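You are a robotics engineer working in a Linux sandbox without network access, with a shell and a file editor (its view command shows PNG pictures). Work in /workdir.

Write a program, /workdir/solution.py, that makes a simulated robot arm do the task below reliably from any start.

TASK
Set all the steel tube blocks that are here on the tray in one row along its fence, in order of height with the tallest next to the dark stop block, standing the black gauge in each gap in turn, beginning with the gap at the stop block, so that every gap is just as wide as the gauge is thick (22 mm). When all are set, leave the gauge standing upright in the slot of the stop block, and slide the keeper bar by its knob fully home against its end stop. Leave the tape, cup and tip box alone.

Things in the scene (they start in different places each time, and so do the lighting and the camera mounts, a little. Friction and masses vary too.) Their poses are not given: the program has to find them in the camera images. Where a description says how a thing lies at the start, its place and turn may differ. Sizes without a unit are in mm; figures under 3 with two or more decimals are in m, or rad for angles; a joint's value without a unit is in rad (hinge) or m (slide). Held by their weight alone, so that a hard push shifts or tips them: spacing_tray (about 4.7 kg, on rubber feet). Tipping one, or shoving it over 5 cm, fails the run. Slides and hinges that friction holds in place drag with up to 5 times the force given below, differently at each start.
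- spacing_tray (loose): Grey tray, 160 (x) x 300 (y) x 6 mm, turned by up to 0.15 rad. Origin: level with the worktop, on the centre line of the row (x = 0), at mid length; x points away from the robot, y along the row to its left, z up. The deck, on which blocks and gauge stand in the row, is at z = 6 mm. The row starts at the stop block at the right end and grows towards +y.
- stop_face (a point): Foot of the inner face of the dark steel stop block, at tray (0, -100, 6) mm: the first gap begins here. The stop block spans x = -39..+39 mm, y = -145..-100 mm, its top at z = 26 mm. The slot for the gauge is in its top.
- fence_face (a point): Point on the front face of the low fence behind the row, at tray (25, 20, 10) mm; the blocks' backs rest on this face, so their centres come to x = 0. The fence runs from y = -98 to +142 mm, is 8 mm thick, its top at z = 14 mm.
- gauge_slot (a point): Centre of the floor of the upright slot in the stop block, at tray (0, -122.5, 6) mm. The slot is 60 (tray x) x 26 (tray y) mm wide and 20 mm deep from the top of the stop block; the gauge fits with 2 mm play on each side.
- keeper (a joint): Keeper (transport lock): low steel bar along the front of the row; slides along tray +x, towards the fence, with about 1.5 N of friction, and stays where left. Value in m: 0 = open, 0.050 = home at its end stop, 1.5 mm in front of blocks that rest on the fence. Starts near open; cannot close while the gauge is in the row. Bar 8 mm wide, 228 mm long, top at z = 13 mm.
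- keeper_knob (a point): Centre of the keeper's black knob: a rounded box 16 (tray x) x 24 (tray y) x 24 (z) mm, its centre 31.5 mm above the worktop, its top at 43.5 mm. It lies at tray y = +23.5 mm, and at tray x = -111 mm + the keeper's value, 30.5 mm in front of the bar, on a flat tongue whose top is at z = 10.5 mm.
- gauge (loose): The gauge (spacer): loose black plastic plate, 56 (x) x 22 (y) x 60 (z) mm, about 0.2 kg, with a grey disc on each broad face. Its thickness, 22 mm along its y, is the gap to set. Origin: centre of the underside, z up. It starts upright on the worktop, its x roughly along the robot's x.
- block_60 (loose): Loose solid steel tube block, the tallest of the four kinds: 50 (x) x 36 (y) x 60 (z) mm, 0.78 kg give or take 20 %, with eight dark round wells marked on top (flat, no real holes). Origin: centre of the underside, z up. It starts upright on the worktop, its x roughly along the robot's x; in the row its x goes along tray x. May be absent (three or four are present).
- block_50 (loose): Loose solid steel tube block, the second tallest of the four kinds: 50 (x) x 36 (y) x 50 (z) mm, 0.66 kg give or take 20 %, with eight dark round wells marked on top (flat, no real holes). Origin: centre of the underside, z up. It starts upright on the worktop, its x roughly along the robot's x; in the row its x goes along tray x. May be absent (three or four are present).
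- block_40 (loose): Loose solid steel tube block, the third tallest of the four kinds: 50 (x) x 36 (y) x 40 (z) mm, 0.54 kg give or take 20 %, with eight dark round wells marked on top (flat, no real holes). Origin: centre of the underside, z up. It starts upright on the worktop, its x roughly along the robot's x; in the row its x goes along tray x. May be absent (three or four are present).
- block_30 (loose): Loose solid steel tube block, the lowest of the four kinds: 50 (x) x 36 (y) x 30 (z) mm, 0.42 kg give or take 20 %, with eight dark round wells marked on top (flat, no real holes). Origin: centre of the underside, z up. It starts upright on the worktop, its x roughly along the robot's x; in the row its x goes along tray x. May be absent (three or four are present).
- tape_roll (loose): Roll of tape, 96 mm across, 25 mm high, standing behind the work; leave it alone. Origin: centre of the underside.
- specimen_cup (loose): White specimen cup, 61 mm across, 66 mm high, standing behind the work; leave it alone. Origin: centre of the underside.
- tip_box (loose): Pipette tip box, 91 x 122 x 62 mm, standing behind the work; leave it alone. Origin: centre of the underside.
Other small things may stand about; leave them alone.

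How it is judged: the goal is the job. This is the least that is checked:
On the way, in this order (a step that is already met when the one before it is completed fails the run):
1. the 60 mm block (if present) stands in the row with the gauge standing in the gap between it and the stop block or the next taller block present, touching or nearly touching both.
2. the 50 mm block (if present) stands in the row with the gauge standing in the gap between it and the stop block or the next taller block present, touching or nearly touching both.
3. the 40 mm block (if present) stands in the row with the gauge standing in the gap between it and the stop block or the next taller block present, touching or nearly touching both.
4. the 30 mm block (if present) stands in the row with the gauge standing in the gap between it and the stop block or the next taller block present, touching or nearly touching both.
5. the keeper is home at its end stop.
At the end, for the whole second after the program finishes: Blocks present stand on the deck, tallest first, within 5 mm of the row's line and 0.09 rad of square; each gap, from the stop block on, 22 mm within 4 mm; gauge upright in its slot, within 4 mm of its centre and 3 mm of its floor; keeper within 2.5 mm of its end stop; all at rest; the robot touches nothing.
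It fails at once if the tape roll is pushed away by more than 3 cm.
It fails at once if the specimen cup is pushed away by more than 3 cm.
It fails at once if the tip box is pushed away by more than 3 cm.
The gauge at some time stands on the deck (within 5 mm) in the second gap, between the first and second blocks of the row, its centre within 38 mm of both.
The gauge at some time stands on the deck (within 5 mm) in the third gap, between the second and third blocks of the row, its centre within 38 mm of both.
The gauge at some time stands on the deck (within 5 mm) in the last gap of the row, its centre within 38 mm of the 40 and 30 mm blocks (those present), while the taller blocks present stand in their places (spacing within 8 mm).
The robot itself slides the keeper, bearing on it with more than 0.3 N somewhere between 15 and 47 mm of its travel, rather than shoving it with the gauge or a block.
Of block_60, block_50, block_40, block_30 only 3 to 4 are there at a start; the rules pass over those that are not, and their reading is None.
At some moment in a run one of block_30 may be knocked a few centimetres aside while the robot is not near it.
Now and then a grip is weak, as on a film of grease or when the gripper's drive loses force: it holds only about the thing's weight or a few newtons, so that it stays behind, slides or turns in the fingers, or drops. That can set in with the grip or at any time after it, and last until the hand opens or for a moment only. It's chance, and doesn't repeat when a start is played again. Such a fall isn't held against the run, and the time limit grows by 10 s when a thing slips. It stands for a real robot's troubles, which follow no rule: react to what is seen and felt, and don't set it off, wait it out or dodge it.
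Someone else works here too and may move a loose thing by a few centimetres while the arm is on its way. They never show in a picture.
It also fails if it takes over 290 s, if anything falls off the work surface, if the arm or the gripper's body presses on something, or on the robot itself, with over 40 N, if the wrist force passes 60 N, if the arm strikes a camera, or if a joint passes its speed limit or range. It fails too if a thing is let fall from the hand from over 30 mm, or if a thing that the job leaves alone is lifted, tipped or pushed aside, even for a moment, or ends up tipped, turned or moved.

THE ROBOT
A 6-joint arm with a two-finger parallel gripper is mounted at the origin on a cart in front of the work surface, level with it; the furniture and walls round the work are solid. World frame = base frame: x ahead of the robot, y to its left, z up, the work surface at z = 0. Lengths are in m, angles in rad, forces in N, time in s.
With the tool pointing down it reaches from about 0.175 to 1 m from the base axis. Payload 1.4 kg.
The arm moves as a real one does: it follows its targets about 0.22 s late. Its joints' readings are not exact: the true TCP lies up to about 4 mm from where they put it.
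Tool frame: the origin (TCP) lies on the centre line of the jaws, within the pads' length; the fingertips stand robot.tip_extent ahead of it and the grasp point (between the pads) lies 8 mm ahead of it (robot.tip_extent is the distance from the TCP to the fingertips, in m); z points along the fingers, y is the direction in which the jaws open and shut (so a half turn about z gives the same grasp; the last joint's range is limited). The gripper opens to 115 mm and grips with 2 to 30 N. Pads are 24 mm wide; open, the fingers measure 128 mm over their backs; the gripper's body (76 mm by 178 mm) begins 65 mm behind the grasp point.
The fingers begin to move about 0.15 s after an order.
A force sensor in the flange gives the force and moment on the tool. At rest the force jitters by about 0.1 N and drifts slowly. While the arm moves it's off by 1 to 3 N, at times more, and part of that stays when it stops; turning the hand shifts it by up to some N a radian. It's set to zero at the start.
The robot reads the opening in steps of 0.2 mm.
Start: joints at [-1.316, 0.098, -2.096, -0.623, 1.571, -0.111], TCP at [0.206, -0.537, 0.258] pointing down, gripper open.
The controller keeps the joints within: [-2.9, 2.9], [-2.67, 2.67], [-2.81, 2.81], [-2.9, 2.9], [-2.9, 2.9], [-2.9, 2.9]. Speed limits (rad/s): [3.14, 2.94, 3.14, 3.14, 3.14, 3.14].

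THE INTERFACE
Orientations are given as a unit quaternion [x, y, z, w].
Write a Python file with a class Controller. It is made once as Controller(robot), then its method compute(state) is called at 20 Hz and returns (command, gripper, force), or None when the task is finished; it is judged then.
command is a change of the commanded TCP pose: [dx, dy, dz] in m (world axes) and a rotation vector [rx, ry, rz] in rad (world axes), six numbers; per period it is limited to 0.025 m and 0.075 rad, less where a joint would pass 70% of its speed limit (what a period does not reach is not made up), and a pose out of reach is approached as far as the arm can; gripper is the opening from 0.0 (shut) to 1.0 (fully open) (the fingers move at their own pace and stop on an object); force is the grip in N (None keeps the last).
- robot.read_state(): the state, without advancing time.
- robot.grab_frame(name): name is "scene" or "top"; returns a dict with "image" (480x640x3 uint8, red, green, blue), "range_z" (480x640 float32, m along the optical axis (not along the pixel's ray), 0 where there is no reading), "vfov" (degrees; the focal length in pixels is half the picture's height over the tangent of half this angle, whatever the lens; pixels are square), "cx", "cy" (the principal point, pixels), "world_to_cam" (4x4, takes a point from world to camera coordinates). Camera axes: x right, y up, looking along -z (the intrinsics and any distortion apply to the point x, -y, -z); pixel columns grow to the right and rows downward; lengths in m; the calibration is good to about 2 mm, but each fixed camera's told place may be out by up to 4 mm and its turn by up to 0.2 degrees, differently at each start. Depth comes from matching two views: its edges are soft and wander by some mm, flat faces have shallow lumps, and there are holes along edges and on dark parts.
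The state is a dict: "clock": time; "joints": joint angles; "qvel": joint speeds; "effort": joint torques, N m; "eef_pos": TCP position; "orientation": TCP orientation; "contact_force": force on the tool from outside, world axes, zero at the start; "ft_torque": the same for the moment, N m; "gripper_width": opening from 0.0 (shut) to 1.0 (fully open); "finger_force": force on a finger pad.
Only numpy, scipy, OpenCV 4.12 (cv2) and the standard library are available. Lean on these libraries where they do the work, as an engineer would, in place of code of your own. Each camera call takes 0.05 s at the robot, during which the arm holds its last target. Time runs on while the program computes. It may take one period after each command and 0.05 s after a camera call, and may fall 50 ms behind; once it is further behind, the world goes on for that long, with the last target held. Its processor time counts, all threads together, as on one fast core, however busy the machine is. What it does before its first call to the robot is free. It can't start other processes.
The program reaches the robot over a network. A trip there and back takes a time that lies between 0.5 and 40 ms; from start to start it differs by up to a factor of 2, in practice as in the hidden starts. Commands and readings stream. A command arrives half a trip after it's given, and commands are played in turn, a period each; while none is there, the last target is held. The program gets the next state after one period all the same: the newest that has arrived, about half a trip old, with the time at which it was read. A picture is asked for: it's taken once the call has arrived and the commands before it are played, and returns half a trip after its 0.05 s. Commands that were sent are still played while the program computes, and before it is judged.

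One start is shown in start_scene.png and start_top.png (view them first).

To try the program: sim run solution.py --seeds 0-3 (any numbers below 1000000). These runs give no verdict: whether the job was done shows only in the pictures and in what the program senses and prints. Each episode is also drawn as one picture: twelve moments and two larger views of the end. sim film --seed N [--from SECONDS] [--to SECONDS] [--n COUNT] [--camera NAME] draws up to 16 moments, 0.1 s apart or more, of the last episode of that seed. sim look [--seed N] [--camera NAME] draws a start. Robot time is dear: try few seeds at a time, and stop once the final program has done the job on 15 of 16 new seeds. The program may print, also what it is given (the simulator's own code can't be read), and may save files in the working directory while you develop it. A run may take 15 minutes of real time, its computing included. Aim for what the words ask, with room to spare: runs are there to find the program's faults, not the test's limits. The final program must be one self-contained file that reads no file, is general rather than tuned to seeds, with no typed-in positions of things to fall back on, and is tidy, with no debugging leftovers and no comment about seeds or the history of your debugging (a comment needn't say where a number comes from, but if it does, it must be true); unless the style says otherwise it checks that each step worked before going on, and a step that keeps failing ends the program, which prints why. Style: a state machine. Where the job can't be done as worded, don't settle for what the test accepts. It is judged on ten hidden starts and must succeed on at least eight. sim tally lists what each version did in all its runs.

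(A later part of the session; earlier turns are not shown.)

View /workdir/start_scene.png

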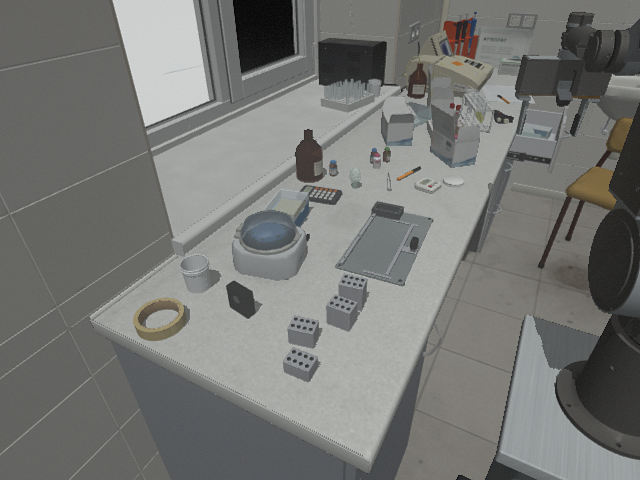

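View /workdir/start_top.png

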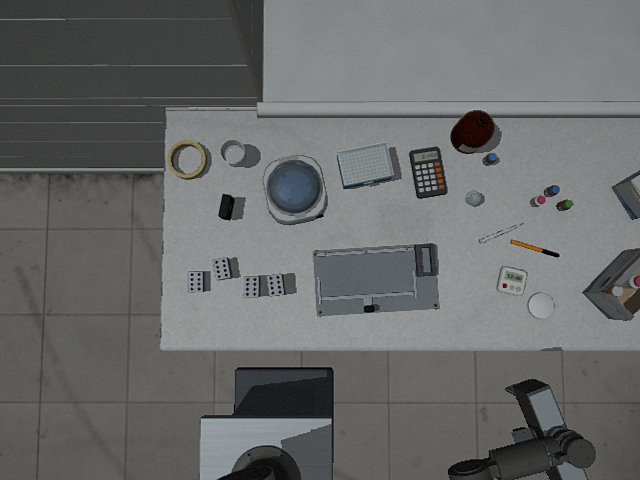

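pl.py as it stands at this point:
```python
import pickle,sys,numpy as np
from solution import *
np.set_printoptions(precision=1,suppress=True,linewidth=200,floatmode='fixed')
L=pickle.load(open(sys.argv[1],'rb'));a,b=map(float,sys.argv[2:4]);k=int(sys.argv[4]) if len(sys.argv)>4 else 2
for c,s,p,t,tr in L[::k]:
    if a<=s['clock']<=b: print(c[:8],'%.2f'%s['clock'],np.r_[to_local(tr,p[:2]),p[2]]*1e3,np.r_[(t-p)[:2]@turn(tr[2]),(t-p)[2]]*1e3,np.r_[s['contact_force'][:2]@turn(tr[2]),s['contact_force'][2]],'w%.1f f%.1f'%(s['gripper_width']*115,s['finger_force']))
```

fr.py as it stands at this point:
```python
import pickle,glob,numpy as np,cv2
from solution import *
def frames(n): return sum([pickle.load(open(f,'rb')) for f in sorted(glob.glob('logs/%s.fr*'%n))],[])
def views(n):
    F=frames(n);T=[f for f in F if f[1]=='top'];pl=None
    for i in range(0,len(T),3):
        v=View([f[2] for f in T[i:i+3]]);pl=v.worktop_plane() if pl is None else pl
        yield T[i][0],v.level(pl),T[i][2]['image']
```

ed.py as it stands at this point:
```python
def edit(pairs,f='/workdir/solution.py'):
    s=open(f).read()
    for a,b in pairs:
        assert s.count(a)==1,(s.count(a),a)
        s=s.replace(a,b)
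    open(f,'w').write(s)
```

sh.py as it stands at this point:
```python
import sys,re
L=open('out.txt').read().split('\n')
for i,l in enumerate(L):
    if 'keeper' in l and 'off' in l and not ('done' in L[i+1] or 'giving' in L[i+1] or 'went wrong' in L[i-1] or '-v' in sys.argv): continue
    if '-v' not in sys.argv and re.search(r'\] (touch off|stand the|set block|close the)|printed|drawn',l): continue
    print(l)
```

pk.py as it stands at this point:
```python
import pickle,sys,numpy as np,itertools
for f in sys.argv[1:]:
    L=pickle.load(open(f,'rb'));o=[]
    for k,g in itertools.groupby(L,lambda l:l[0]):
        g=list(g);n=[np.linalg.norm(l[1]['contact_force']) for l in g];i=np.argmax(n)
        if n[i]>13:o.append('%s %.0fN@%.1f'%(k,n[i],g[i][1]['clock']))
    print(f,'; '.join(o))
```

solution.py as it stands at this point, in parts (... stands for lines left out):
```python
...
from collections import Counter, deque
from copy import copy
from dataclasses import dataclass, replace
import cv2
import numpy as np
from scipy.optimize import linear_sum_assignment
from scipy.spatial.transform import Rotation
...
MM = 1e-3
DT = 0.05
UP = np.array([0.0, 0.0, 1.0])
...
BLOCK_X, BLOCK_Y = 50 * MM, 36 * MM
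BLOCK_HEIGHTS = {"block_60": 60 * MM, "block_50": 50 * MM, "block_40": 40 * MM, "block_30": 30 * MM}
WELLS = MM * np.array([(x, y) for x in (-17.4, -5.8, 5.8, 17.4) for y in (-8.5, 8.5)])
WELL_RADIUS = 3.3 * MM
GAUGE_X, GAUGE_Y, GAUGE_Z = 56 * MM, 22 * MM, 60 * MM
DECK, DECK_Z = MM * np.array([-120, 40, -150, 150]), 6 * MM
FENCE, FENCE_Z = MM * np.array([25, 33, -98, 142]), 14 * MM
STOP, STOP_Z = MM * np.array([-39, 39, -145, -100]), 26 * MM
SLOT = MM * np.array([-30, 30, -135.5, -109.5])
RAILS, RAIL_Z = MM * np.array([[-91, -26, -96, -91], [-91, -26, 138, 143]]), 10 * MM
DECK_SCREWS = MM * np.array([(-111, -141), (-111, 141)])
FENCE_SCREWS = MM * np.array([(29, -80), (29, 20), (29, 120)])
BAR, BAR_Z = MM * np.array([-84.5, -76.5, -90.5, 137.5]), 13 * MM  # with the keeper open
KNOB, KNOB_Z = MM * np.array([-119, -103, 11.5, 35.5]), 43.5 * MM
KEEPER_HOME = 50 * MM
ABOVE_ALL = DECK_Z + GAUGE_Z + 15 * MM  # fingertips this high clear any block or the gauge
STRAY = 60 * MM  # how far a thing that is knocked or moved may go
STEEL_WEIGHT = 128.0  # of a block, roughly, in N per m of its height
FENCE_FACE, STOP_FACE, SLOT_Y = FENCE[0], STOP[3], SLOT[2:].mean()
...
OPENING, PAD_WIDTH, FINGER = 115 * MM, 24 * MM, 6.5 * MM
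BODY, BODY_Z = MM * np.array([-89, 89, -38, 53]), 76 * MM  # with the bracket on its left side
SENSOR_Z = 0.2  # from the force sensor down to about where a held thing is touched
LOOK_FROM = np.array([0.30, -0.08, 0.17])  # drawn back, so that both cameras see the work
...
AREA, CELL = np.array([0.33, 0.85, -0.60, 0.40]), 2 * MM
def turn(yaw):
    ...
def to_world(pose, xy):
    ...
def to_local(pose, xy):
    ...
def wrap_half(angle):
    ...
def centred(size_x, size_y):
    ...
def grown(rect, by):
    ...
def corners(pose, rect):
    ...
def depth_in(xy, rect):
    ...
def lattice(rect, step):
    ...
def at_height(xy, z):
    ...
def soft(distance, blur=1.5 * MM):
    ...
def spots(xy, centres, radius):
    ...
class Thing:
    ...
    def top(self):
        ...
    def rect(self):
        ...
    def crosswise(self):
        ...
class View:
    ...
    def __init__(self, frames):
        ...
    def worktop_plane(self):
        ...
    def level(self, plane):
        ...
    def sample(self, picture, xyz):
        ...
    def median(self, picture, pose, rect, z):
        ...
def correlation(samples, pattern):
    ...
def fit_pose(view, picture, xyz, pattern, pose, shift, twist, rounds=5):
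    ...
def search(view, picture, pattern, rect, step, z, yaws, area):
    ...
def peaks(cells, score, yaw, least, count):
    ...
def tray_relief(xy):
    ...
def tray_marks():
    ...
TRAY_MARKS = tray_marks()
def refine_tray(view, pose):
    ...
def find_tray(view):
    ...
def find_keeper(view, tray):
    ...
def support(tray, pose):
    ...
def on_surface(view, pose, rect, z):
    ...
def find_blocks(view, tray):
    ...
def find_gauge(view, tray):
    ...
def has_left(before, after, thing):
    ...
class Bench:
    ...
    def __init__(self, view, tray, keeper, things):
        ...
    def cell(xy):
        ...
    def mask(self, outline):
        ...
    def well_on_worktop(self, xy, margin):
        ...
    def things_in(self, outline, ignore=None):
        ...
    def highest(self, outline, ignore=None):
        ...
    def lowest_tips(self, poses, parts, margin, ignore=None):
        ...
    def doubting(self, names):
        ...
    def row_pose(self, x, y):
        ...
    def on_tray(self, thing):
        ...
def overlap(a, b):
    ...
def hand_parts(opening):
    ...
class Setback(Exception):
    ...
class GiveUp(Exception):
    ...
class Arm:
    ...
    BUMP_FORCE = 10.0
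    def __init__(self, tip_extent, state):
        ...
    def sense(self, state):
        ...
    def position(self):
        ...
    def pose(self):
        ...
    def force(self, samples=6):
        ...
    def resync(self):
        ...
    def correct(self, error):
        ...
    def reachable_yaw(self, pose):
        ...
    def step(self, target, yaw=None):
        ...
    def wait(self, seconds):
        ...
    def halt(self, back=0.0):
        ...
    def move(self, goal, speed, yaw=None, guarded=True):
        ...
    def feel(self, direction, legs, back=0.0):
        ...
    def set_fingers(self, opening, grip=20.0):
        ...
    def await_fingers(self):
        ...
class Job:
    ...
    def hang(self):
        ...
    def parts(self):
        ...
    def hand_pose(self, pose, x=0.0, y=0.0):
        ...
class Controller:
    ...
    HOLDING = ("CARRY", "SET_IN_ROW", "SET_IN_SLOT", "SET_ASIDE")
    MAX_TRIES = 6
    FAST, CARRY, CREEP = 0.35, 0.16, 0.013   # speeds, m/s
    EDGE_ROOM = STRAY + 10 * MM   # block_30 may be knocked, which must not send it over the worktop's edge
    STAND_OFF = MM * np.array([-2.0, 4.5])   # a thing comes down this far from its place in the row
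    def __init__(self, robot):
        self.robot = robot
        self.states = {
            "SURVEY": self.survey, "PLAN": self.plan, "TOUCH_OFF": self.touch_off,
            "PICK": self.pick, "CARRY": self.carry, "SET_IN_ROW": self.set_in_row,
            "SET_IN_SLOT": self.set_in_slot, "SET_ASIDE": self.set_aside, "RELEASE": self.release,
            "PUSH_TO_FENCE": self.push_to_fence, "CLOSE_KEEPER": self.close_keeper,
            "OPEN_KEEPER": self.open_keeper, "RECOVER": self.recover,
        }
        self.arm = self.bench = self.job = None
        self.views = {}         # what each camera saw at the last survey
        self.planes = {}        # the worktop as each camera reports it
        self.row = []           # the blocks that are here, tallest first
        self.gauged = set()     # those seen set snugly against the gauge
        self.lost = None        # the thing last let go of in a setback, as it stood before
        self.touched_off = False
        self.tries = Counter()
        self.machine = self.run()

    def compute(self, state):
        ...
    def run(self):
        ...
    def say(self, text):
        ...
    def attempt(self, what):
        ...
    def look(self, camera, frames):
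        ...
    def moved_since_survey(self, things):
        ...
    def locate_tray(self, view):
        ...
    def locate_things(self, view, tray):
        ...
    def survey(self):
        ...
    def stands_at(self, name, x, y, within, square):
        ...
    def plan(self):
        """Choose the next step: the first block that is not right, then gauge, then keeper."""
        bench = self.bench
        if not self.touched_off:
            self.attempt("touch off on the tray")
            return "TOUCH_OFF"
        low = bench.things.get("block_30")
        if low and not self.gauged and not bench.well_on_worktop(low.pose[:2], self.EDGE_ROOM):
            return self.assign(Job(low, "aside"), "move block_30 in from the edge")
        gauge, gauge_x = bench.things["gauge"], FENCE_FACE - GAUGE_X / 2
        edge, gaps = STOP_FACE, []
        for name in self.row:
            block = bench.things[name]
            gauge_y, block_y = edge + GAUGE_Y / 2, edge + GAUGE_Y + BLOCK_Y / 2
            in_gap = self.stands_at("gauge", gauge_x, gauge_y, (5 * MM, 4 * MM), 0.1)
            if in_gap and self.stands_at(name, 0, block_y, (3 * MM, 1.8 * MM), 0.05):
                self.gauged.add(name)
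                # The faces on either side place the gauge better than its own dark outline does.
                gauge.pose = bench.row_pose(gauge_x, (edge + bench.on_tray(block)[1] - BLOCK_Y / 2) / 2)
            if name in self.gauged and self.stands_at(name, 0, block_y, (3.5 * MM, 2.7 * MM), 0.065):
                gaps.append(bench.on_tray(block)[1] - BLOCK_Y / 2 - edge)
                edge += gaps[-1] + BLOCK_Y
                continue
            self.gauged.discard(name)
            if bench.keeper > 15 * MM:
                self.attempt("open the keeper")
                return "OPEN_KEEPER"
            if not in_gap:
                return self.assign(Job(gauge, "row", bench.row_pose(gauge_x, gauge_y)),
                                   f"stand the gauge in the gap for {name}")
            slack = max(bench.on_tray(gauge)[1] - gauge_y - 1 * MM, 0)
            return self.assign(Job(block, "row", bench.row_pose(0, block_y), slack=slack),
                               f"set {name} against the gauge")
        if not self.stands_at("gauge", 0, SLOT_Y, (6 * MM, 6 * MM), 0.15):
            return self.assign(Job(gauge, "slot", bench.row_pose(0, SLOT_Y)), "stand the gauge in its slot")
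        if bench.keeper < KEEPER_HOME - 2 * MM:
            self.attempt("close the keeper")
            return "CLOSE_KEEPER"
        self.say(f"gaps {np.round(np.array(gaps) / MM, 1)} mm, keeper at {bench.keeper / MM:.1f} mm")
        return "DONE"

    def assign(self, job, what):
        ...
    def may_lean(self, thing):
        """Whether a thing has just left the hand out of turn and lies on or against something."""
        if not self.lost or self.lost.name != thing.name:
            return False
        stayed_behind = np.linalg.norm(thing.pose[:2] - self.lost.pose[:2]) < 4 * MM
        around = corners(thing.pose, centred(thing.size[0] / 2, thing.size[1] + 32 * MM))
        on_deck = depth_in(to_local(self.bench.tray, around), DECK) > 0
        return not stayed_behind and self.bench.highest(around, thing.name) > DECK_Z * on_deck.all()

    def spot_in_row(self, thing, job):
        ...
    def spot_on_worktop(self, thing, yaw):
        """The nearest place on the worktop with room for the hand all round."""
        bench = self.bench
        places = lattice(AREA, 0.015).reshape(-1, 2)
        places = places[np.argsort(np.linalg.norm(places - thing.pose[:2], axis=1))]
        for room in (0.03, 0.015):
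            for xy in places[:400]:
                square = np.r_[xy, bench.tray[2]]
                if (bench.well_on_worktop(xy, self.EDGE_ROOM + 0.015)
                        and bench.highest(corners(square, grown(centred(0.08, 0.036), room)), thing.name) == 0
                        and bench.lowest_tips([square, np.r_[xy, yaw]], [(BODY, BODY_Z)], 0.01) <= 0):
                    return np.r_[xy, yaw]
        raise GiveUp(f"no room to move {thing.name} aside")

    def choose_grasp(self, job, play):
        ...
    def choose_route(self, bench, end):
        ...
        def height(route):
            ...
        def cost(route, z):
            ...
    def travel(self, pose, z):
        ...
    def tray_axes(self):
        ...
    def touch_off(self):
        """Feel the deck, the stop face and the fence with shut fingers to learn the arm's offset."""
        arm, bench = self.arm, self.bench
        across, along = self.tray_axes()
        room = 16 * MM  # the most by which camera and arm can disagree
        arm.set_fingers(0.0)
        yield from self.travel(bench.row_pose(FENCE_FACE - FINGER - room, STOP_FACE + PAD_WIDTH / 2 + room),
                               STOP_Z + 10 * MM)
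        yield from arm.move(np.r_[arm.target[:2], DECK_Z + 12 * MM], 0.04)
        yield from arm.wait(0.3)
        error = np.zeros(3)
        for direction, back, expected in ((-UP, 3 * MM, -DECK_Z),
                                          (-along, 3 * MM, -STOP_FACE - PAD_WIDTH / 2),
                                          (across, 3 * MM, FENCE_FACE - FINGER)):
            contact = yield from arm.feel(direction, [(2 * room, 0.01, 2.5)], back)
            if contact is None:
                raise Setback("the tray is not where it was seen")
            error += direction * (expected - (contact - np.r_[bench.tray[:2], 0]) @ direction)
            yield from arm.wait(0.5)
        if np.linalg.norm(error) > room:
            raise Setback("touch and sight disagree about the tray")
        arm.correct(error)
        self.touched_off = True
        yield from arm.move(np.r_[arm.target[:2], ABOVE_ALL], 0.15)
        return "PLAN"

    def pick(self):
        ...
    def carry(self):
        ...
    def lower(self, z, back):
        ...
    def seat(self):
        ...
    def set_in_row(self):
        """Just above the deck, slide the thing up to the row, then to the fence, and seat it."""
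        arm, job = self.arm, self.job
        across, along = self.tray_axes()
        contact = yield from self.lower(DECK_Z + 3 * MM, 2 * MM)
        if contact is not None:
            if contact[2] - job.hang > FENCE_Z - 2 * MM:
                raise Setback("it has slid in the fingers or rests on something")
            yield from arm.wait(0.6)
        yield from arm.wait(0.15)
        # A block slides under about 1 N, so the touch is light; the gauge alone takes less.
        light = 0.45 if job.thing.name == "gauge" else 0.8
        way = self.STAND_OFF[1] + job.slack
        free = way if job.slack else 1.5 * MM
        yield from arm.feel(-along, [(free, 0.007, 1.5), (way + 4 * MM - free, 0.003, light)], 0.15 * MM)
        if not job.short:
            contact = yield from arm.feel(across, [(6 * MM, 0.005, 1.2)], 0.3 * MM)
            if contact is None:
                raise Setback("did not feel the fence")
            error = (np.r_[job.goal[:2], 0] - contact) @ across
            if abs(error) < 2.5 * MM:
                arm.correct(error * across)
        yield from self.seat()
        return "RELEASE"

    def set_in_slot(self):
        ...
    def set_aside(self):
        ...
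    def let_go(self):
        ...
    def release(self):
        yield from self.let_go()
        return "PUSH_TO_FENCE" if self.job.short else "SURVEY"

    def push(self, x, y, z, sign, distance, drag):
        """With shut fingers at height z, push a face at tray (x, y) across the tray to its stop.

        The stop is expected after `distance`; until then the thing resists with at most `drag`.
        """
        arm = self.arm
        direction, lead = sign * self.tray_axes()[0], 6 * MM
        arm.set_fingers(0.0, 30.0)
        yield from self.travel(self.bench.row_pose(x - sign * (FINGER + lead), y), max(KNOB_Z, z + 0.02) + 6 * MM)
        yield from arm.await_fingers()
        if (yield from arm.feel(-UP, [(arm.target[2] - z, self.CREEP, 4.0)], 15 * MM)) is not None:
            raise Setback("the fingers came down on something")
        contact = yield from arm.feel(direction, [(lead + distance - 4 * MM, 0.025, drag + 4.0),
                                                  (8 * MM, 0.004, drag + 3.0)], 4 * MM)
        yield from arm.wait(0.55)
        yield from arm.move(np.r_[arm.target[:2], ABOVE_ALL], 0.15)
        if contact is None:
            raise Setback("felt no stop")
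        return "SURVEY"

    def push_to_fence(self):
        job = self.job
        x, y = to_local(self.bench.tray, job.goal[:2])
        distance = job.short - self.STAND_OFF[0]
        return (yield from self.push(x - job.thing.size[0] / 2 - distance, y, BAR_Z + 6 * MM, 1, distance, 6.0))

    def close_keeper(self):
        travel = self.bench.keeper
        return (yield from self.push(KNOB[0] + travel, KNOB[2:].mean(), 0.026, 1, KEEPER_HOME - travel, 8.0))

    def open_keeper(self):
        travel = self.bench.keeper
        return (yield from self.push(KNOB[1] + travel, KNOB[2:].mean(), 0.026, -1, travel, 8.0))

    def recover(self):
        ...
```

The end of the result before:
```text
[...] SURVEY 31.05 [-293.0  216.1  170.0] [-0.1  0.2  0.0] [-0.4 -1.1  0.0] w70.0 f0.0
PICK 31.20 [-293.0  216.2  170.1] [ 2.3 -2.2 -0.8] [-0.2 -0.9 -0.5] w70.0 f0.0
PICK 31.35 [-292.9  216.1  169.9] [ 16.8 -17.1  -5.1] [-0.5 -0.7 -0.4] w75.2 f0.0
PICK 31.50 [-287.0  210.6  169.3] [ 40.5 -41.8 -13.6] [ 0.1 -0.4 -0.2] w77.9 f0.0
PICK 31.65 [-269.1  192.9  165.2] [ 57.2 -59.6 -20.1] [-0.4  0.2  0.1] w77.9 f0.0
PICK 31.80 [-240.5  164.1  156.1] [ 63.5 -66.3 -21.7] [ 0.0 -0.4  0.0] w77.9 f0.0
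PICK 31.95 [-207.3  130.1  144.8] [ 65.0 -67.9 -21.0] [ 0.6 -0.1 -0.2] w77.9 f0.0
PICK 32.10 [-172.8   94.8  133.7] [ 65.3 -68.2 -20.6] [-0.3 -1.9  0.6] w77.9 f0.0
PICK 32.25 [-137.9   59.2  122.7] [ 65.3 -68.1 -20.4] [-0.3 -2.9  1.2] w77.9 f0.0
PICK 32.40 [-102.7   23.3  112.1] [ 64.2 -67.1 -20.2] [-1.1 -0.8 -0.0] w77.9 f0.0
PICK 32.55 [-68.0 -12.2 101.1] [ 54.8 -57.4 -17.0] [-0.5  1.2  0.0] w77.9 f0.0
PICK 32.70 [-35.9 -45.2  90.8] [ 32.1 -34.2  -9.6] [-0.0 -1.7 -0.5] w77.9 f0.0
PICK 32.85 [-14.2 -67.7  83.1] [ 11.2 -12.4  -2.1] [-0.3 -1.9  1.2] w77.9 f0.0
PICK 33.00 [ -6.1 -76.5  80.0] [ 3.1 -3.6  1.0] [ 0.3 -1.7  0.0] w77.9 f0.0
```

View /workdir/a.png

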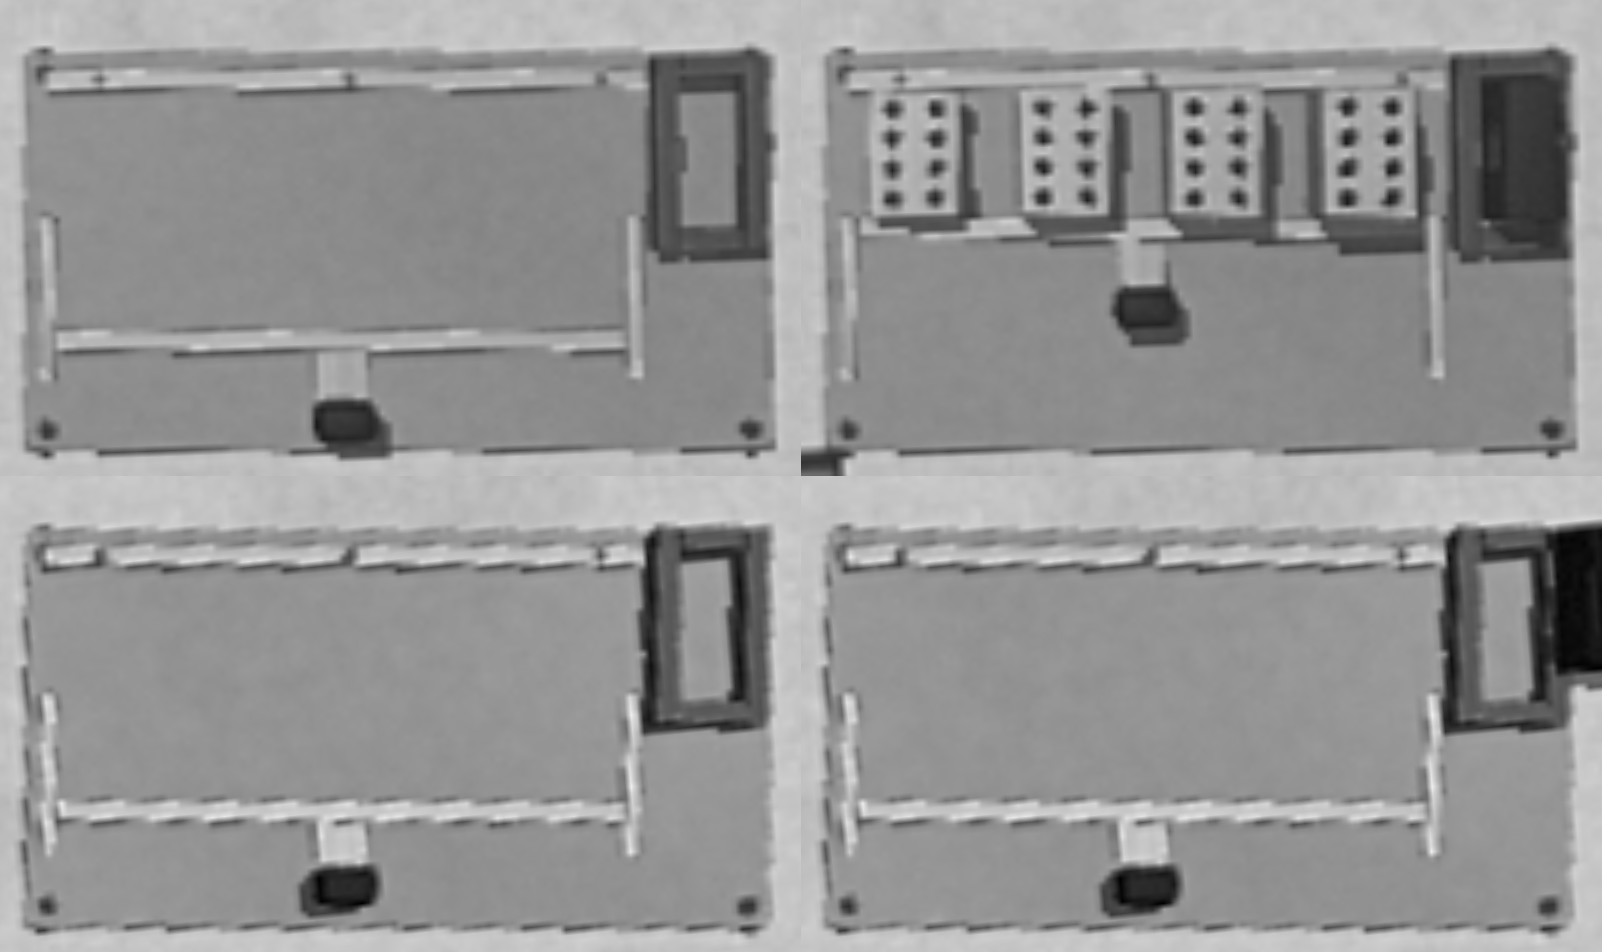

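```bash
cd /workdir; python3 pl.py logs/567_327.log 20.7 21.5 1;  python3 pl.py logs/567_327.log 34.5 42 3; python3 - <<'E'
from fr import *
V=list(views('567_327'));t,v,im=V[-1];tr=find_tray(V[0][1])[0]
F=frames('567_327');s=[f for f in F if f[1]=='scene'][-1][2]['image']
cv2.imwrite('a.png',np.hstack([cv2.resize(im[170:330,300:520,::-1],None,fx=4,fy=4),cv2.resize(s[120:280,280:500,::-1],None,fx=4,fy=4)]))
print(find_gauge(v,tr))
E
```

View /workdir/a.png

```text
CARRY 20.72 [-68.9 516.1  88.5] [  4.6 -42.1   0.5] [-0.6  0.1 -2.2] w55.9 f20.0
CARRY 20.77 [-68.1 508.7  88.7] [  4.7 -42.6   0.3] [ 0.7  0.6 -1.9] w55.9 f20.0
CARRY 20.82 [-67.2 501.1  88.9] [  4.6 -42.8   0.1] [-0.4  1.3 -3.4] w55.9 f20.0
CARRY 20.87 [-66.2 493.4  89.0] [  4.5 -43.0  -0.0] [ 0.1  0.5 -2.4] w55.9 f20.0
CARRY 20.92 [-65.3 485.6  89.1] [  4.4 -43.1  -0.1] [-0.3 -0.9 -2.8] w55.9 f20.0
CARRY 20.97 [-64.3 477.9  89.2] [  4.3 -43.3  -0.2] [-0.2 -0.4 -1.1] w55.9 f18.6
CARRY 21.02 [-63.4 470.1  89.3] [  4.2 -43.4  -0.3] [ 1.1  0.1 -1.6] w55.9 f16.0
CARRY 21.07 [-62.7 462.3  89.2] [  4.3 -43.5  -0.2] [ 0.9 -0.2 -1.4] w55.9 f20.0
CARRY 21.12 [-61.8 454.5  89.1] [  4.3 -43.5  -0.1] [ 0.2 -1.2 -0.6] w55.9 f20.0
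CARRY 21.17 [-61.0 446.8  89.1] [  4.3 -43.6  -0.1] [ 0.8 -0.4 -1.2] w55.9 f20.0
CARRY 21.22 [-60.2 439.0  89.1] [  4.3 -43.7  -0.1] [-0.2  0.0 -2.4] w55.9 f20.0
CARRY 21.27 [-59.3 431.1  89.1] [  4.3 -43.7  -0.1] [ 1.3  0.8 -1.6] w55.9 f20.0
CARRY 21.32 [-58.5 423.3  89.1] [  4.3 -43.8  -0.1] [-0.4  0.8 -1.7] w55.9 f20.0
CARRY 21.37 [-57.6 415.5  89.1] [  4.3 -43.8  -0.1] [ 0.1  0.5 -2.2] w55.9 f20.0
CARRY 21.42 [-56.8 407.6  89.1] [  4.3 -43.9  -0.1] [-0.1  1.1 -2.2] w55.9 f20.0
CARRY 21.47 [-55.9 399.8  89.1] [  4.3 -43.9  -0.1] [ 0.0 -0.5 -3.4] w55.9 f20.0
PICK 34.50 [ -2.9 -80.3  62.6] [-0.1  0.2 -5.6] [-0.4 -1.5  0.7] w77.9 f0.0
PICK 34.65 [ -2.9 -80.2  59.7] [-0.1  0.1 -5.7] [-0.4 -1.0  0.2] w77.9 f0.0
PICK 34.80 [ -3.0 -80.2  56.6] [-0.0  0.1 -5.6] [-0.5 -0.9  0.1] w77.9 f0.0
PICK 34.95 [ -3.0 -80.2  53.6] [ 0.0  0.1 -5.6] [ 0.2 -0.8 -0.3] w77.9 f0.0
PICK 35.10 [ -3.0 -80.2  50.7] [-0.0  0.1 -4.7] [-0.7 -0.5  0.4] w77.9 f0.0
PICK 35.25 [ -3.0 -80.2  47.8] [-0.0  0.1 -1.8] [-0.5 -1.0  0.3] w77.9 f0.0
PICK 35.40 [ -3.1 -80.1  46.2] [ 0.1  0.0 -0.2] [-0.5 -0.4 -0.0] w77.9 f0.0
PICK 35.55 [ -2.9 -80.2  46.3] [-0.1  0.1 -0.3] [-0.1 -0.5  0.2] w77.9 f0.0
PICK 35.70 [ -2.9 -80.3  46.4] [-0.1  0.2 -0.4] [-0.3 -0.8 -0.1] w64.6 f0.0
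PICK 35.85 [ -3.0 -80.4  46.3] [-0.0  0.3 -0.3] [-1.7  0.2  1.7] w55.9 f20.0
CARRY 36.00 [ -3.0 -80.4  46.3] [-0.0  0.3  1.7] [-2.2  0.3  2.2] w55.9 f20.0
CARRY 36.15 [ -2.9 -80.4  46.3] [-0.1  0.3  7.2] [-2.3  0.2  2.3] w55.9 f20.0
CARRY 36.30 [ -3.4 -79.9  47.7] [ 0.4 -0.2  6.3] [-1.0 -1.2 -2.4] w55.9 f20.0
CARRY 36.45 [ -2.9 -80.3  52.6] [-0.1  0.2  1.4] [-0.9 -0.5 -2.1] w55.9 f20.0
CARRY 36.75 [ -3.0 -80.3  53.9] [-0.0  0.2  2.8] [-0.4 -0.7 -2.1] w55.9 f20.0
CARRY 36.90 [ -3.0 -80.2  54.2] [ 0.0  0.1 14.5] [ 0.3 -1.1 -2.1] w55.9 f20.0
CARRY 37.05 [ -3.3 -80.0  59.2] [ 0.3 -0.1 15.8] [-0.7 -0.5 -2.3] w55.9 f20.0
CARRY 37.20 [ -2.8 -80.4  70.3] [-0.2  0.3  4.7] [ 0.5 -1.8 -2.2] w55.9 f20.0
CARRY 37.35 [ -2.7 -80.4  75.2] [ 0.2 -5.7 -0.2] [-0.6 -0.5 -1.8] w55.9 f20.0
CARRY 37.50 [ -3.1 -81.0  75.0] [  2.5 -26.1   0.0] [-0.8 -0.1 -2.8] w55.9 f20.0
CARRY 37.65 [ -1.9 -91.3  75.6] [  3.2 -38.8  -0.6] [-0.2 -0.2 -2.5] w55.9 f20.0
CARRY 37.80 [   0.2 -111.7   75.5] [  3.1 -41.6  -0.5] [-1.1 -0.9 -2.8] w55.9 f20.0
CARRY 37.95 [   1.8 -134.1   74.8] [  3.3 -40.1   0.2] [-1.5 -0.3 -1.4] w55.9 f20.0
CARRY 38.10 [   3.7 -156.5   74.9] [  1.9 -23.7   0.1] [-0.6 -0.9 -2.1] w55.9 f20.0
CARRY 38.25 [   5.3 -173.3   75.0] [ 0.3 -6.9  0.0] [ 0.1 -2.2 -2.1] w55.9 f20.0
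SET_ASID 38.40 [   5.3 -178.4   74.7] [ 0.4 -1.8 -2.2] [-0.4 -0.8 -2.1] w55.9 f20.0
SET_ASID 38.55 [   5.5 -179.2   74.9] [ 0.1 -1.0 -7.9] [-0.2 -0.6 -1.3] w55.9 f20.0
SET_ASID 38.70 [   5.8 -179.8   71.3] [-0.2 -0.4 -6.9] [-0.7 -0.1 -1.1] w55.9 f20.0
SET_ASID 38.85 [   5.4 -179.8   66.3] [ 0.2 -0.4 -4.6] [ 0.1 -0.6 -1.3] w55.9 f20.0
SET_ASID 39.00 [   5.5 -180.1   63.8] [ 0.1 -0.1 -4.8] [-0.3 -0.6 -1.7] w55.9 f20.0
SET_ASID 39.15 [   5.7 -180.3   61.6] [-0.1  0.1 -5.2] [-0.6 -0.3 -1.6] w55.9 f20.0
SET_ASID 39.30 [   5.6 -180.3   58.8] [-0.0  0.1 -5.1] [-0.4 -0.5 -1.9] w55.9 f20.0
SET_ASID 39.45 [   5.6 -180.3   56.1] [-0.0  0.1 -5.1] [-0.8 -0.9 -1.2] w55.9 f20.0
SET_ASID 39.60 [   5.7 -180.3   53.4] [-0.1  0.1 -5.1] [ 0.4 -0.1 -2.1] w55.9 f20.0
SET_ASID 39.75 [   5.7 -180.3   50.8] [-0.1  0.1 -5.1] [-0.3  0.3 -1.8] w55.9 f20.0
SET_ASID 39.90 [   5.8 -180.4   48.3] [-0.2  0.3 -5.3] [-0.7 -0.5  1.5] w55.9 f20.0
RELEASE 40.05 [   7.1 -181.6   48.1] [-1.5  1.4  0.7] [-2.3  0.1  8.7] w55.9 f20.0
RELEASE 40.20 [   7.2 -181.6   48.4] [-1.6  1.4  0.4] [ 0.3 -1.7  3.4] w55.9 f20.0
RELEASE 40.35 [   6.1 -180.7   48.4] [-0.5  0.5  0.3] [ 0.5 -1.2  0.9] w55.9 f20.0
RELEASE 40.50 [   5.2 -180.0   47.8] [ 0.4 -0.2  1.0] [-0.6 -1.6 -0.1] w62.3 f0.0
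RELEASE 40.65 [   5.2 -179.9   47.9] [ 0.4 -0.3  0.9] [-0.3 -1.4  0.1] w69.6 f0.0
RELEASE 40.80 [   5.2 -180.0   48.3] [ 0.4 -0.2  0.8] [-0.1 -1.0  0.2] w70.0 f0.0
RELEASE 40.95 [   5.3 -180.0   48.4] [ 0.3 -0.2 10.3] [-0.4 -0.8  0.6] w70.0 f0.0
RELEASE 41.10 [   5.3 -180.1   50.8] [ 0.3 -0.1 25.1] [-0.3 -1.5 -0.8] w70.0 f0.0
RELEASE 41.25 [   5.4 -180.1   62.5] [ 0.2 -0.1 18.5] [-0.4 -0.2 -0.7] w70.0 f0.0
SURVEY 41.40 [   6.2 -180.8   77.4] [-2.7  3.3  4.2] [-0.7 -1.7  0.2] w70.0 f0.0
SURVEY 41.55 [   6.0 -180.6   81.8] [-15.4  20.4   3.7] [-0.2 -1.4  0.2] w70.0 f0.0
SURVEY 41.70 [  -0.1 -174.3   81.4] [-35.6  49.0  11.9] [-0.5 -2.9  0.1] w70.0 f0.0
SURVEY 41.85 [ -16.0 -153.3   85.4] [-50.4  68.8  17.1] [-0.1 -1.0 -1.1] w70.0 f0.0
SURVEY 42.00 [ -41.5 -119.0   93.7] [-55.9  75.5  18.0] [-0.3  0.2 -1.7] w70.0 f0.0
None
```

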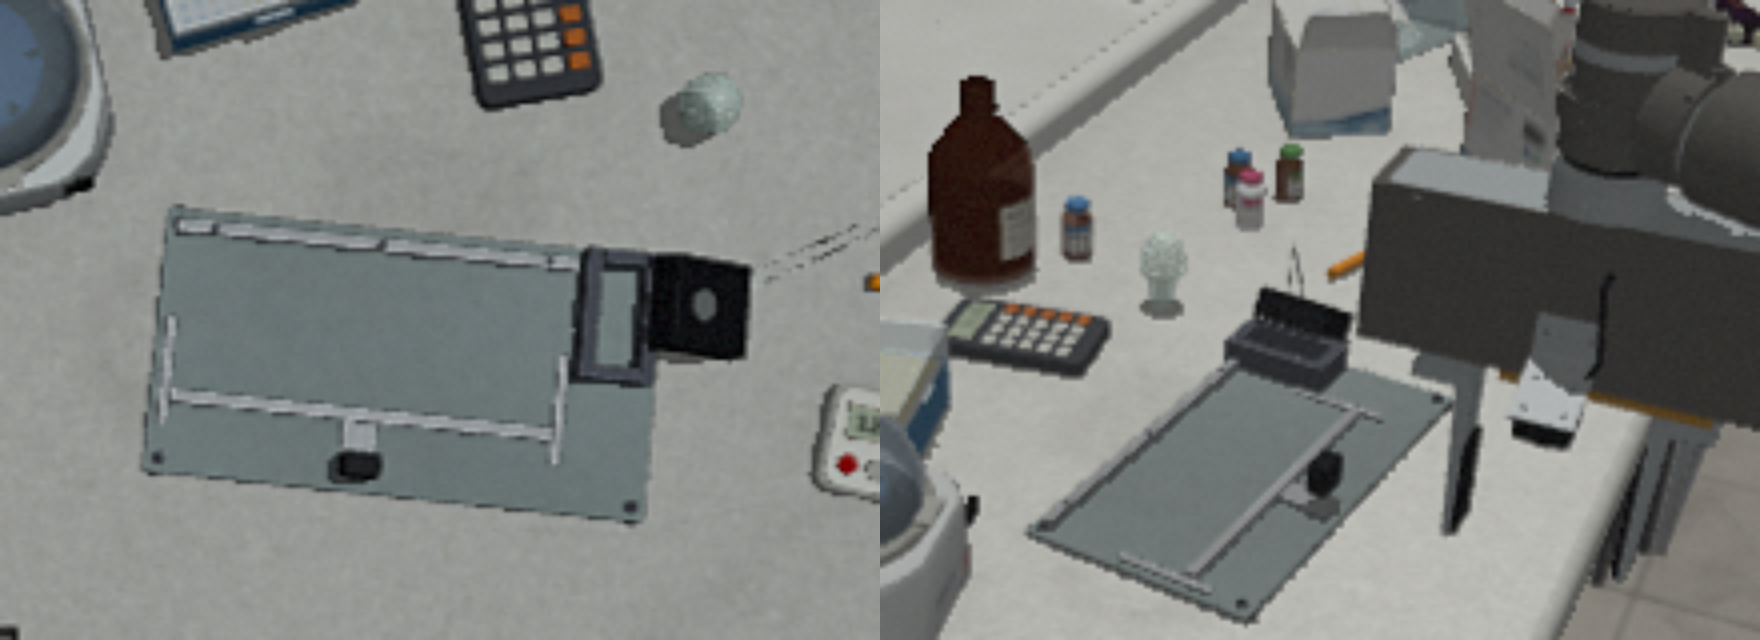

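```bash
cd /workdir; python3 - <<'E'
from ed import edit
edit([
("""            if contact[2] - job.hang > FENCE_Z - 2 * MM:
                raise Setback("it has slid in the fingers or rests on something")
""","""            # It has slid down in the fingers, unless it stopped higher than that allows.
            if contact[2] > DECK_Z + job.thing.size[2]:
                raise Setback("it came down on something")
"""),
("left the hand out of turn and lies on or against something","left the hand out of turn and may stand across a low step"),
("""        return not stayed_behind and self.bench.highest(around, thing.name) > DECK_Z * on_deck.all()
""","""        on_strip = any(overlap(around, shape) for shape, z in self.bench.fixtures if DECK_Z < z <= FENCE_Z)
        return not stayed_behind and (on_strip or on_deck.any() != on_deck.all())
"""),
("""        \"\"\"The nearest place on the worktop with room for the hand all round.\"\"\"
""","""        \"\"\"The nearest place with room for the hand all round, on the side the blocks come from.

        Elsewhere on the worktop lie things too flat to show in the depth picture.
        \"\"\"
"""),
("""        places = places[np.argsort(""","""        places = places[to_local(bench.tray, places)[:, 1] > DECK[3]]
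        places = places[np.argsort("""),
("for xy in places[:400]:","for xy in places:"),
("""        if bench.keeper < KEEPER_HOME - 2 * MM:
""","""        if not self.keeper_stopped or bench.keeper < KEEPER_HOME - 3.5 * MM:
"""),
("""        self.touched_off = False
""","""        self.touched_off = False
        self.keeper_stopped = False   # whether its end stop has been felt where it should be
"""),
("""        if contact is None:
            raise Setback("felt no stop")
        return "SURVEY"
""","""        if contact is None:
            raise Setback("felt no stop")
        return to_local(self.bench.tray, contact[:2])[0] + sign * FINGER
"""),
("""        The stop is expected after `distance`; until then the thing resists with at most `drag`.
""","""        The stop is expected after `distance`; until then the thing resists with at most `drag`.
        Returns the tray x at which the face stopped.
"""),
("""        return (yield from self.push(x - job.thing.size[0] / 2 - distance, y, BAR_Z + 6 * MM, 1, distance, 6.0))
""","""        yield from self.push(x - job.thing.size[0] / 2 - distance, y, BAR_Z + 6 * MM, 1, distance, 6.0)
        return "SURVEY"
"""),
("""        return (yield from self.push(KNOB[0] + travel, KNOB[2:].mean(), 0.026, 1, KEEPER_HOME - travel, 8.0))
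""","""        face = yield from self.push(KNOB[0] + travel, KNOB[2:].mean(), 0.026, 1, KEEPER_HOME - travel, 8.0)
        self.keeper_stopped = face > KNOB[0] + KEEPER_HOME - 2.5 * MM
        return "SURVEY"
"""),
("""        return (yield from self.push(KNOB[1] + travel, KNOB[2:].mean(), 0.026, -1, travel, 8.0))
""","""        self.keeper_stopped = False
        yield from self.push(KNOB[1] + travel, KNOB[2:].mean(), 0.026, -1, travel, 8.0)
        return "SURVEY"
"""),
("keeper at {bench.keeper / MM:.1f} mm","keeper seen at {bench.keeper / MM:.1f} mm"),
])
E
cat solution.py dbg.py drop.py > devdrop.py; sim run devdrop.py --seeds 104,30,31,32 > out.txt;python3 sh.py | cut -c1-190
```

```text
seed 104: ran (178.45 s, 1.82 s of it while the program computed)
  peaks (forces smoothed over 0.04 s; joint_speed as a share of its limit): {'wrist_N': 34.2, 'joint_speed': 0.46}; upsets: ['block_30 knocked at 30.7 s']
       DROP 40.2 block_50 CARRY [-135.  304.   23.]
    [ 40.5 s] CARRY went wrong: it slipped out of the fingers
           ge(-3.3 -89.4 -0.001) keeper 6.6 off [ 2.4 -2.8 21. ]
       DROP 51.1 block_50 CARRY [ -6. -35.  23.]
    [ 51.5 s] CARRY went wrong: it slipped out of the fingers
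           50(-0.4 -53.5 0.007) ge(-2.3 -89.3 0.011) keeper 7.0 off [ 2.4 -2.8 21. ]
       DROP 132.8 block_30 CARRY [-12.  93.  23.]
    [133.1 s] CARRY went wrong: it slipped out of the fingers
           50(-0.7 -60.2 -0.008) 40(-0.3 -2.7 -0.004) 30(-3.0 71.1 -0.019) ge(-2.3 27.1 0.014) keeper 7.0 off [ 4. -3. 21.]
    [177.0 s] gaps [21.6 21.3 22.8] mm, keeper seen at 49.4 mm
    [177.0 s] done
    /workdir/logs/567_327
    weak [40.2, 51.1, 132.8]
seed 30: ran (195.87 s, 2.13 s of it while the program computed)
  peaks (forces smoothed over 0.04 s; joint_speed as a share of its limit): {'wrist_N': 21.86, 'joint_speed': 0.45}
    [ 38.7 s] CARRY went wrong: the grip does not hold it
       DROP 40.0 block_60 RECOVER [-16. 469.  -1.]
       DROP 101.6 gauge CARRY [ -3. -27.  39.]
    [102.0 s] CARRY went wrong: it slipped out of the fingers
           60(-0.3 -59.5 0.004) 40(-0.4 -0.5 -0.007) ge(-5.0 -30.7 -0.029) keeper 2.6 off [ 2.6 -0.4 20.9]
    [126.3 s] CARRY went wrong: the grip does not hold it
           60(-0.5 -59.5 0.001) 40(-0.3 -0.9 0.004) ge(-3.0 28.6 0.038) keeper 2.6 off [ 2.8 -0.3 20.9]
       DROP 138.4 block_30 CARRY [ 27. 219.  24.]
    [138.7 s] CARRY went wrong: it slipped out of the fingers
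           60(-0.5 -59.6 0.001) 40(-0.3 -0.9 0.004) ge(-2.7 28.7 0.042) keeper 2.6 off [ 2.8 -0.3 20.9]
    [141.4 s] stand block_30 on the flat
    [194.4 s] gaps [22.3 22.3 22.5] mm, keeper seen at 49.2 mm
    [194.4 s] done
    /workdir/logs/483_375
    weak [101.8, 138.5]
seed 31: ran (48.22 s, 0.69 s of it while the program computed)
  peaks (forces smoothed over 0.04 s; joint_speed as a share of its limit): {'wrist_N': 20.78, 'joint_speed': 0.4}; upsets: ['block_60 was moved 18 mm at 14.7 s', 'block_30 knocked at 39.0 s
       DROP 42.5 block_60 CARRY [-143.  393.   59.]
    [ 43.2 s] CARRY went wrong: it slipped out of the fingers
    [ 46.5 s] giving up: cannot see block_60 standing upright
    /workdir/logs/587_298
    weak [42.6]
seed 32: ran (180.35 s, 1.99 s of it while the program computed)
  peaks (forces smoothed over 0.04 s; joint_speed as a share of its limit): {'wrist_N': 51.76, 'joint_speed': 0.47}; upsets: ['block_30 knocked at 25.9 s']
       DROP 42.4 block_50 CARRY [-52. 259.  49.]
    [ 42.6 s] CARRY went wrong: it slipped out of the fingers
           ge(-2.3 -88.8 0.016) keeper 1.0 off [-1.1 -9.7 20.8]
       DROP 52.0 block_50 CARRY [-14.  14.  23.]
    [ 53.6 s] SET_IN_ROW went wrong: it slipped out of the fingers
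           50(-3.7 -55.3 0.001) ge(-2.3 -88.7 0.021) keeper 1.0 off [-1.1 -9.7 20.8]
    [ 61.8 s] CARRY went wrong: the grip does not hold it
           50(-4.4 -54.5 0.004) ge(-2.4 -88.7 0.023) keeper 1.0 off [-1.1 -9.7 20.8]
       DROP 72.2 block_50 CARRY [ -5. -54.  53.]
    [ 72.4 s] CARRY went wrong: it slipped out of the fingers
           50(-20.5 -40.7 -0.326) ge(-2.3 -88.7 0.023) keeper 1.0 off [-1.1 -9.7 20.8]
    [178.9 s] gaps [22.6 21.6 22.8] mm, keeper seen at 49.6 mm
    [178.9 s] done
    /workdir/logs/478_319
    weak [42.4, 52.0, 53.6, 72.2]
4 run
```

```bash
cd /workdir; python3 pl.py logs/483_375.log 37.6 38.9 2; echo; python3 pl.py logs/483_375.log 125.2 126.5 2; echo; python3 pl.py logs/478_319.log 60.7 62 2; echo; python3 pl.py logs/478_319.log 53.2 54 1; python3 pk.py logs/478_319.log; python3 - <<'E'
import pickle,glob,itertools,numpy as np
r=[]
for f in glob.glob('/workdir/logs/*.log'):
    L=pickle.load(open(f,'rb'));G=[(k,list(g)) for k,g in itertools.groupby(L,lambda l:l[0])]
    for i,(k,g) in enumerate(G):
        if k=='CARRY' and len(g)>20 and g[0][1]['gripper_width']<.46:
            u=np.mean([l[1]['contact_force'][2] for l in G[i-1][1][-13:-7]]);r.append((round(u-np.mean([l[1]['contact_force'][2] for l in g[9:12]]),1),round(u-np.mean([l[1]['contact_force'][2] for l in g[22:]]),1)))
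print(r)
E
```

```text
PICK 37.60 [-16.7 468.7  40.4] [ 0.2  0.1 -0.4] [2.0 0.7 0.6] w71.9 f0.0
PICK 37.70 [-16.5 468.7  40.2] [ 0.1  0.1 -0.2] [ 1.8  0.7 -0.0] w71.9 f0.0
PICK 37.80 [-16.3 468.7  40.3] [-0.1  0.1 -0.3] [1.9 0.4 0.1] w71.9 f0.0
PICK 37.90 [-16.3 468.7  40.4] [-0.1  0.1 -0.4] [1.7 0.4 0.5] w64.4 f0.0
PICK 38.00 [-16.1 468.7  40.5] [-0.4  0.1 -0.5] [-7.0  0.2 10.6] w49.9 f15.4
CARRY 38.10 [-16.0 468.8  40.5] [-0.4  0.1 -0.0] [0.8 0.3 3.9] w49.9 f30.0
CARRY 38.20 [-16.0 468.8  40.5] [-0.4  0.1  3.5] [1.7 0.6 2.2] w49.9 f20.7
CARRY 38.30 [-16.0 468.8  40.5] [-0.4  0.1  7.0] [3.9 0.8 0.4] w49.9 f19.2
CARRY 38.40 [-16.8 468.7  41.2] [0.4 0.1 6.8] [ 2.4  0.5 -1.6] w49.9 f19.2
CARRY 38.50 [-16.6 468.8  44.4] [0.2 0.1 3.6] [ 1.0  1.1 -2.1] w49.9 f19.2
CARRY 38.60 [-16.5 468.8  47.1] [0.1 0.1 0.9] [ 0.7  1.2 -1.5] w49.9 f19.2
RECOVER 38.70 [-16.4 468.8  48.0] [0.0 0.1 0.0] [ 0.5  0.9 -1.8] w49.9 f19.2
RECOVER 38.80 [-16.4 468.8  48.0] [0.0 0.1 0.0] [ 1.0  1.0 -1.2] w49.9 f19.2
RECOVER 38.90 [-16.4 468.8  48.0] [0.0 0.1 0.0] [ 1.3  1.0 -0.4] w49.9 f19.2

PICK 125.28 [ 79.6 469.0  13.2] [ 0.1  0.1 -0.2] [ 0.0  1.0 -0.1] w71.9 f0.0
PICK 125.38 [ 79.7 469.0  13.3] [-0.1  0.1 -0.3] [0.0 0.8 0.0] w71.9 f0.0
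PICK 125.48 [ 79.7 469.0  13.4] [-0.1  0.1 -0.4] [0.1 0.9 0.0] w64.4 f0.0
PICK 125.58 [ 79.9 469.1  13.5] [-0.3 -0.0 -0.5] [-7.6  1.3  7.8] w49.9 f14.8
CARRY 125.68 [ 79.9 469.1  13.5] [-0.3 -0.0  0.0] [-1.4  0.9  2.6] w49.9 f30.0
CARRY 125.78 [ 79.9 469.1  13.5] [-0.3 -0.0  3.5] [-1.2  1.0  2.4] w49.9 f30.0
CARRY 125.88 [ 80.0 469.1  13.5] [-0.3 -0.0  7.0] [1.0 1.3 0.5] w49.9 f20.9
CARRY 125.98 [ 79.3 469.0  14.1] [0.4 0.1 6.9] [-0.1  1.4 -1.8] w49.9 f20.8
CARRY 126.08 [ 79.3 469.0  17.1] [0.4 0.1 3.9] [ 0.2  0.1 -1.8] w49.9 f20.8
CARRY 126.18 [ 79.6 469.0  20.0] [-0.0  0.1  1.0] [-0.1  0.9 -2.0] w49.9 f20.8
RECOVER 126.28 [ 79.8 469.0  21.0] [-0.2  0.1 -0.0] [-0.4  1.3 -2.0] w49.7 f20.8
RECOVER 126.38 [ 79.8 469.0  21.1] [-0.2  0.1 -0.1] [ 0.2  1.0 -2.0] w49.7 f20.8
RECOVER 126.48 [ 79.8 469.0  21.1] [-0.2  0.1 -0.1] [ 0.4  0.8 -1.6] w49.7 f20.8

PICK 60.72 [ -3.8 -55.4  36.2] [ 0.1  0.0 -0.2] [-1.2  0.2  0.1] w71.9 f0.0
PICK 60.82 [ -3.7 -55.5  36.3] [-0.0  0.1 -0.3] [-1.5  0.1  0.3] w71.9 f0.0
PICK 60.92 [ -3.7 -55.5  36.4] [-0.1  0.2 -0.4] [-1.7  0.3  0.4] w69.4 f0.0
PICK 61.02 [ -3.6 -55.5  36.4] [-0.1  0.2 -0.4] [-1.4  0.0 -0.0] w56.1 f0.0
PICK 61.12 [ -3.6 -55.5  36.4] [-0.1  0.2 -0.4] [-1.8  0.8  1.7] w49.9 f30.0
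CARRY 61.22 [ -3.6 -55.5  36.4] [-0.1  0.2  1.6] [-1.7  0.8  2.3] w49.9 f30.0
CARRY 61.32 [ -3.6 -55.5  36.4] [-0.1  0.2  5.6] [-2.1  0.3  1.8] w49.9 f28.8
CARRY 61.42 [ -3.9 -55.3  36.4] [0.1 0.0 7.6] [-0.6 -0.6 -2.6] w49.9 f28.8
CARRY 61.52 [ -4.1 -55.1  38.5] [ 0.4 -0.2  5.5] [-1.1  0.1 -2.8] w49.9 f28.8
CARRY 61.62 [ -3.8 -55.4  41.9] [0.1 0.1 2.1] [-1.9  0.3 -2.8] w49.9 f28.8
CARRY 61.72 [ -3.6 -55.6  43.7] [-0.1  0.3  0.3] [-1.9  0.2 -2.7] w49.7 f28.8
RECOVER 61.82 [ -3.6 -55.6  44.0] [-0.1  0.3 -0.0] [-1.1 -0.2 -3.1] w49.7 f28.8
RECOVER 61.92 [ -3.6 -55.6  44.0] [-0.1  0.3 -0.0] [-0.6 -0.3 -2.6] w49.7 f28.8

SET_IN_R 53.22 [ -1.7 -55.8  53.7] [-0.3  0.3  1.9] [ 0.1 -0.8 -0.2] w48.4 f30.0
SET_IN_R 53.27 [ -2.1 -55.6  53.7] [0.1 0.1 1.9] [-0.4 -0.5 -2.2] w48.4 f30.0
SET_IN_R 53.32 [ -2.4 -55.4  53.8] [ 0.4 -0.1  1.8] [-0.5 -0.1 -3.6] w48.4 f30.0
SET_IN_R 53.37 [ -2.6 -55.2  53.8] [ 0.6 -0.3  1.8] [-0.6 -0.0 -4.3] w48.4 f30.0
SET_IN_R 53.42 [ -2.8 -55.1  53.9] [ 0.8 -0.4  1.7] [-0.8 -0.1 -5.2] w48.4 f30.0
SET_IN_R 53.47 [ -3.0 -54.9  53.9] [ 1.0 -0.6  1.7] [-0.6  0.0 -5.6] w48.4 f30.0
SET_IN_R 53.52 [ -2.7 -55.1  54.4] [ 0.7 -0.4  1.2] [ 0.3  0.5 -1.0] w47.6 f31.4
SET_IN_R 53.57 [ -2.4 -56.2  55.7] [ 0.0  0.0 20.0] [-8.4  0.8 15.3] w40.9 f15.8
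RECOVER 53.62 [ -3.8 -57.7  56.6] [ 1.4  1.5 19.1] [-29.9   8.9  32.4] w32.8 f20.8
RECOVER 53.67 [ -5.1 -57.9  57.0] [ 2.6  1.7 18.7] [-32.5   8.7  32.1] w29.1 f20.9
RECOVER 53.72 [ -6.9 -58.1  58.9] [ 4.5  1.8 16.8] [-39.6   9.4  38.4] w20.4 f22.1
RECOVER 53.77 [ -4.9 -56.4  63.3] [ 2.5  0.2 12.4] [-0.9  2.4 -0.6] w21.0 f0.0
RECOVER 53.82 [ -3.7 -57.1  68.4] [1.2 0.9 7.3] [-0.7  0.7  0.1] w27.0 f0.0
RECOVER 53.87 [ -2.8 -57.6  72.2] [0.4 1.4 3.5] [0.1 0.1 0.3] w34.3 f0.0
RECOVER 53.92 [ -2.4 -57.7  74.5] [-0.0  1.5  1.6] [-1.2 -0.1 -0.4] w42.2 f0.0
RECOVER 53.97 [ -2.3 -57.5  75.4] [-0.1  1.3  2.1] [-1.1  0.2 -0.0] w49.9 f0.0
logs/478_319.log TOUCH_OFF 26N@5.1; RELEASE 14N@31.2; SET_IN_ROW 17N@53.6; RECOVER 56N@53.7; RELEASE 14N@86.2; RELEASE 16N@102.2; SET_IN_ROW 13N@133.2; RELEASE 17N@133.3; RELEASE 15N@149.9; CLOSE_KEEPER 23N@175.7
[(np.float64(7.8), np.float64(7.3)), (np.float64(6.1), np.float64(5.3)), (np.float64(3.9), np.float64(3.9)), (np.float64(4.2), np.float64(4.9)), (np.float64(4.2), np.float64(4.5)), (np.float64(7.6), np.float64(7.7)), (np.float64(6.7), np.float64(6.5)), (np.float64(6.2), np.float64(6.5)), (np.float64(4.5), np.float64(5.3)), (np.float64(7.5), np.float64(5.5)), (np.float64(7.4), np.float64(6.0)), (np.float64(7.1), np.float64(7.4)), (np.float64(6.3), np.float64(6.2)), (np.float64(4.5), np.float64(4.6)), (np.float64(4.6), np.float64(4.1)), (np.float64(5.7), np.float64(6.0)), (np.float64(6.3), np.float64(4.6)), (np.float64(5.6), np.float64(5.2)), (np.float64(6.9), np.float64(6.5)), (np.float64(5.4), np.float64(5.8)), (np.float64(3.7), np.float64(3.3)), (np.float64(8.4), np.float64(6.6))]
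```

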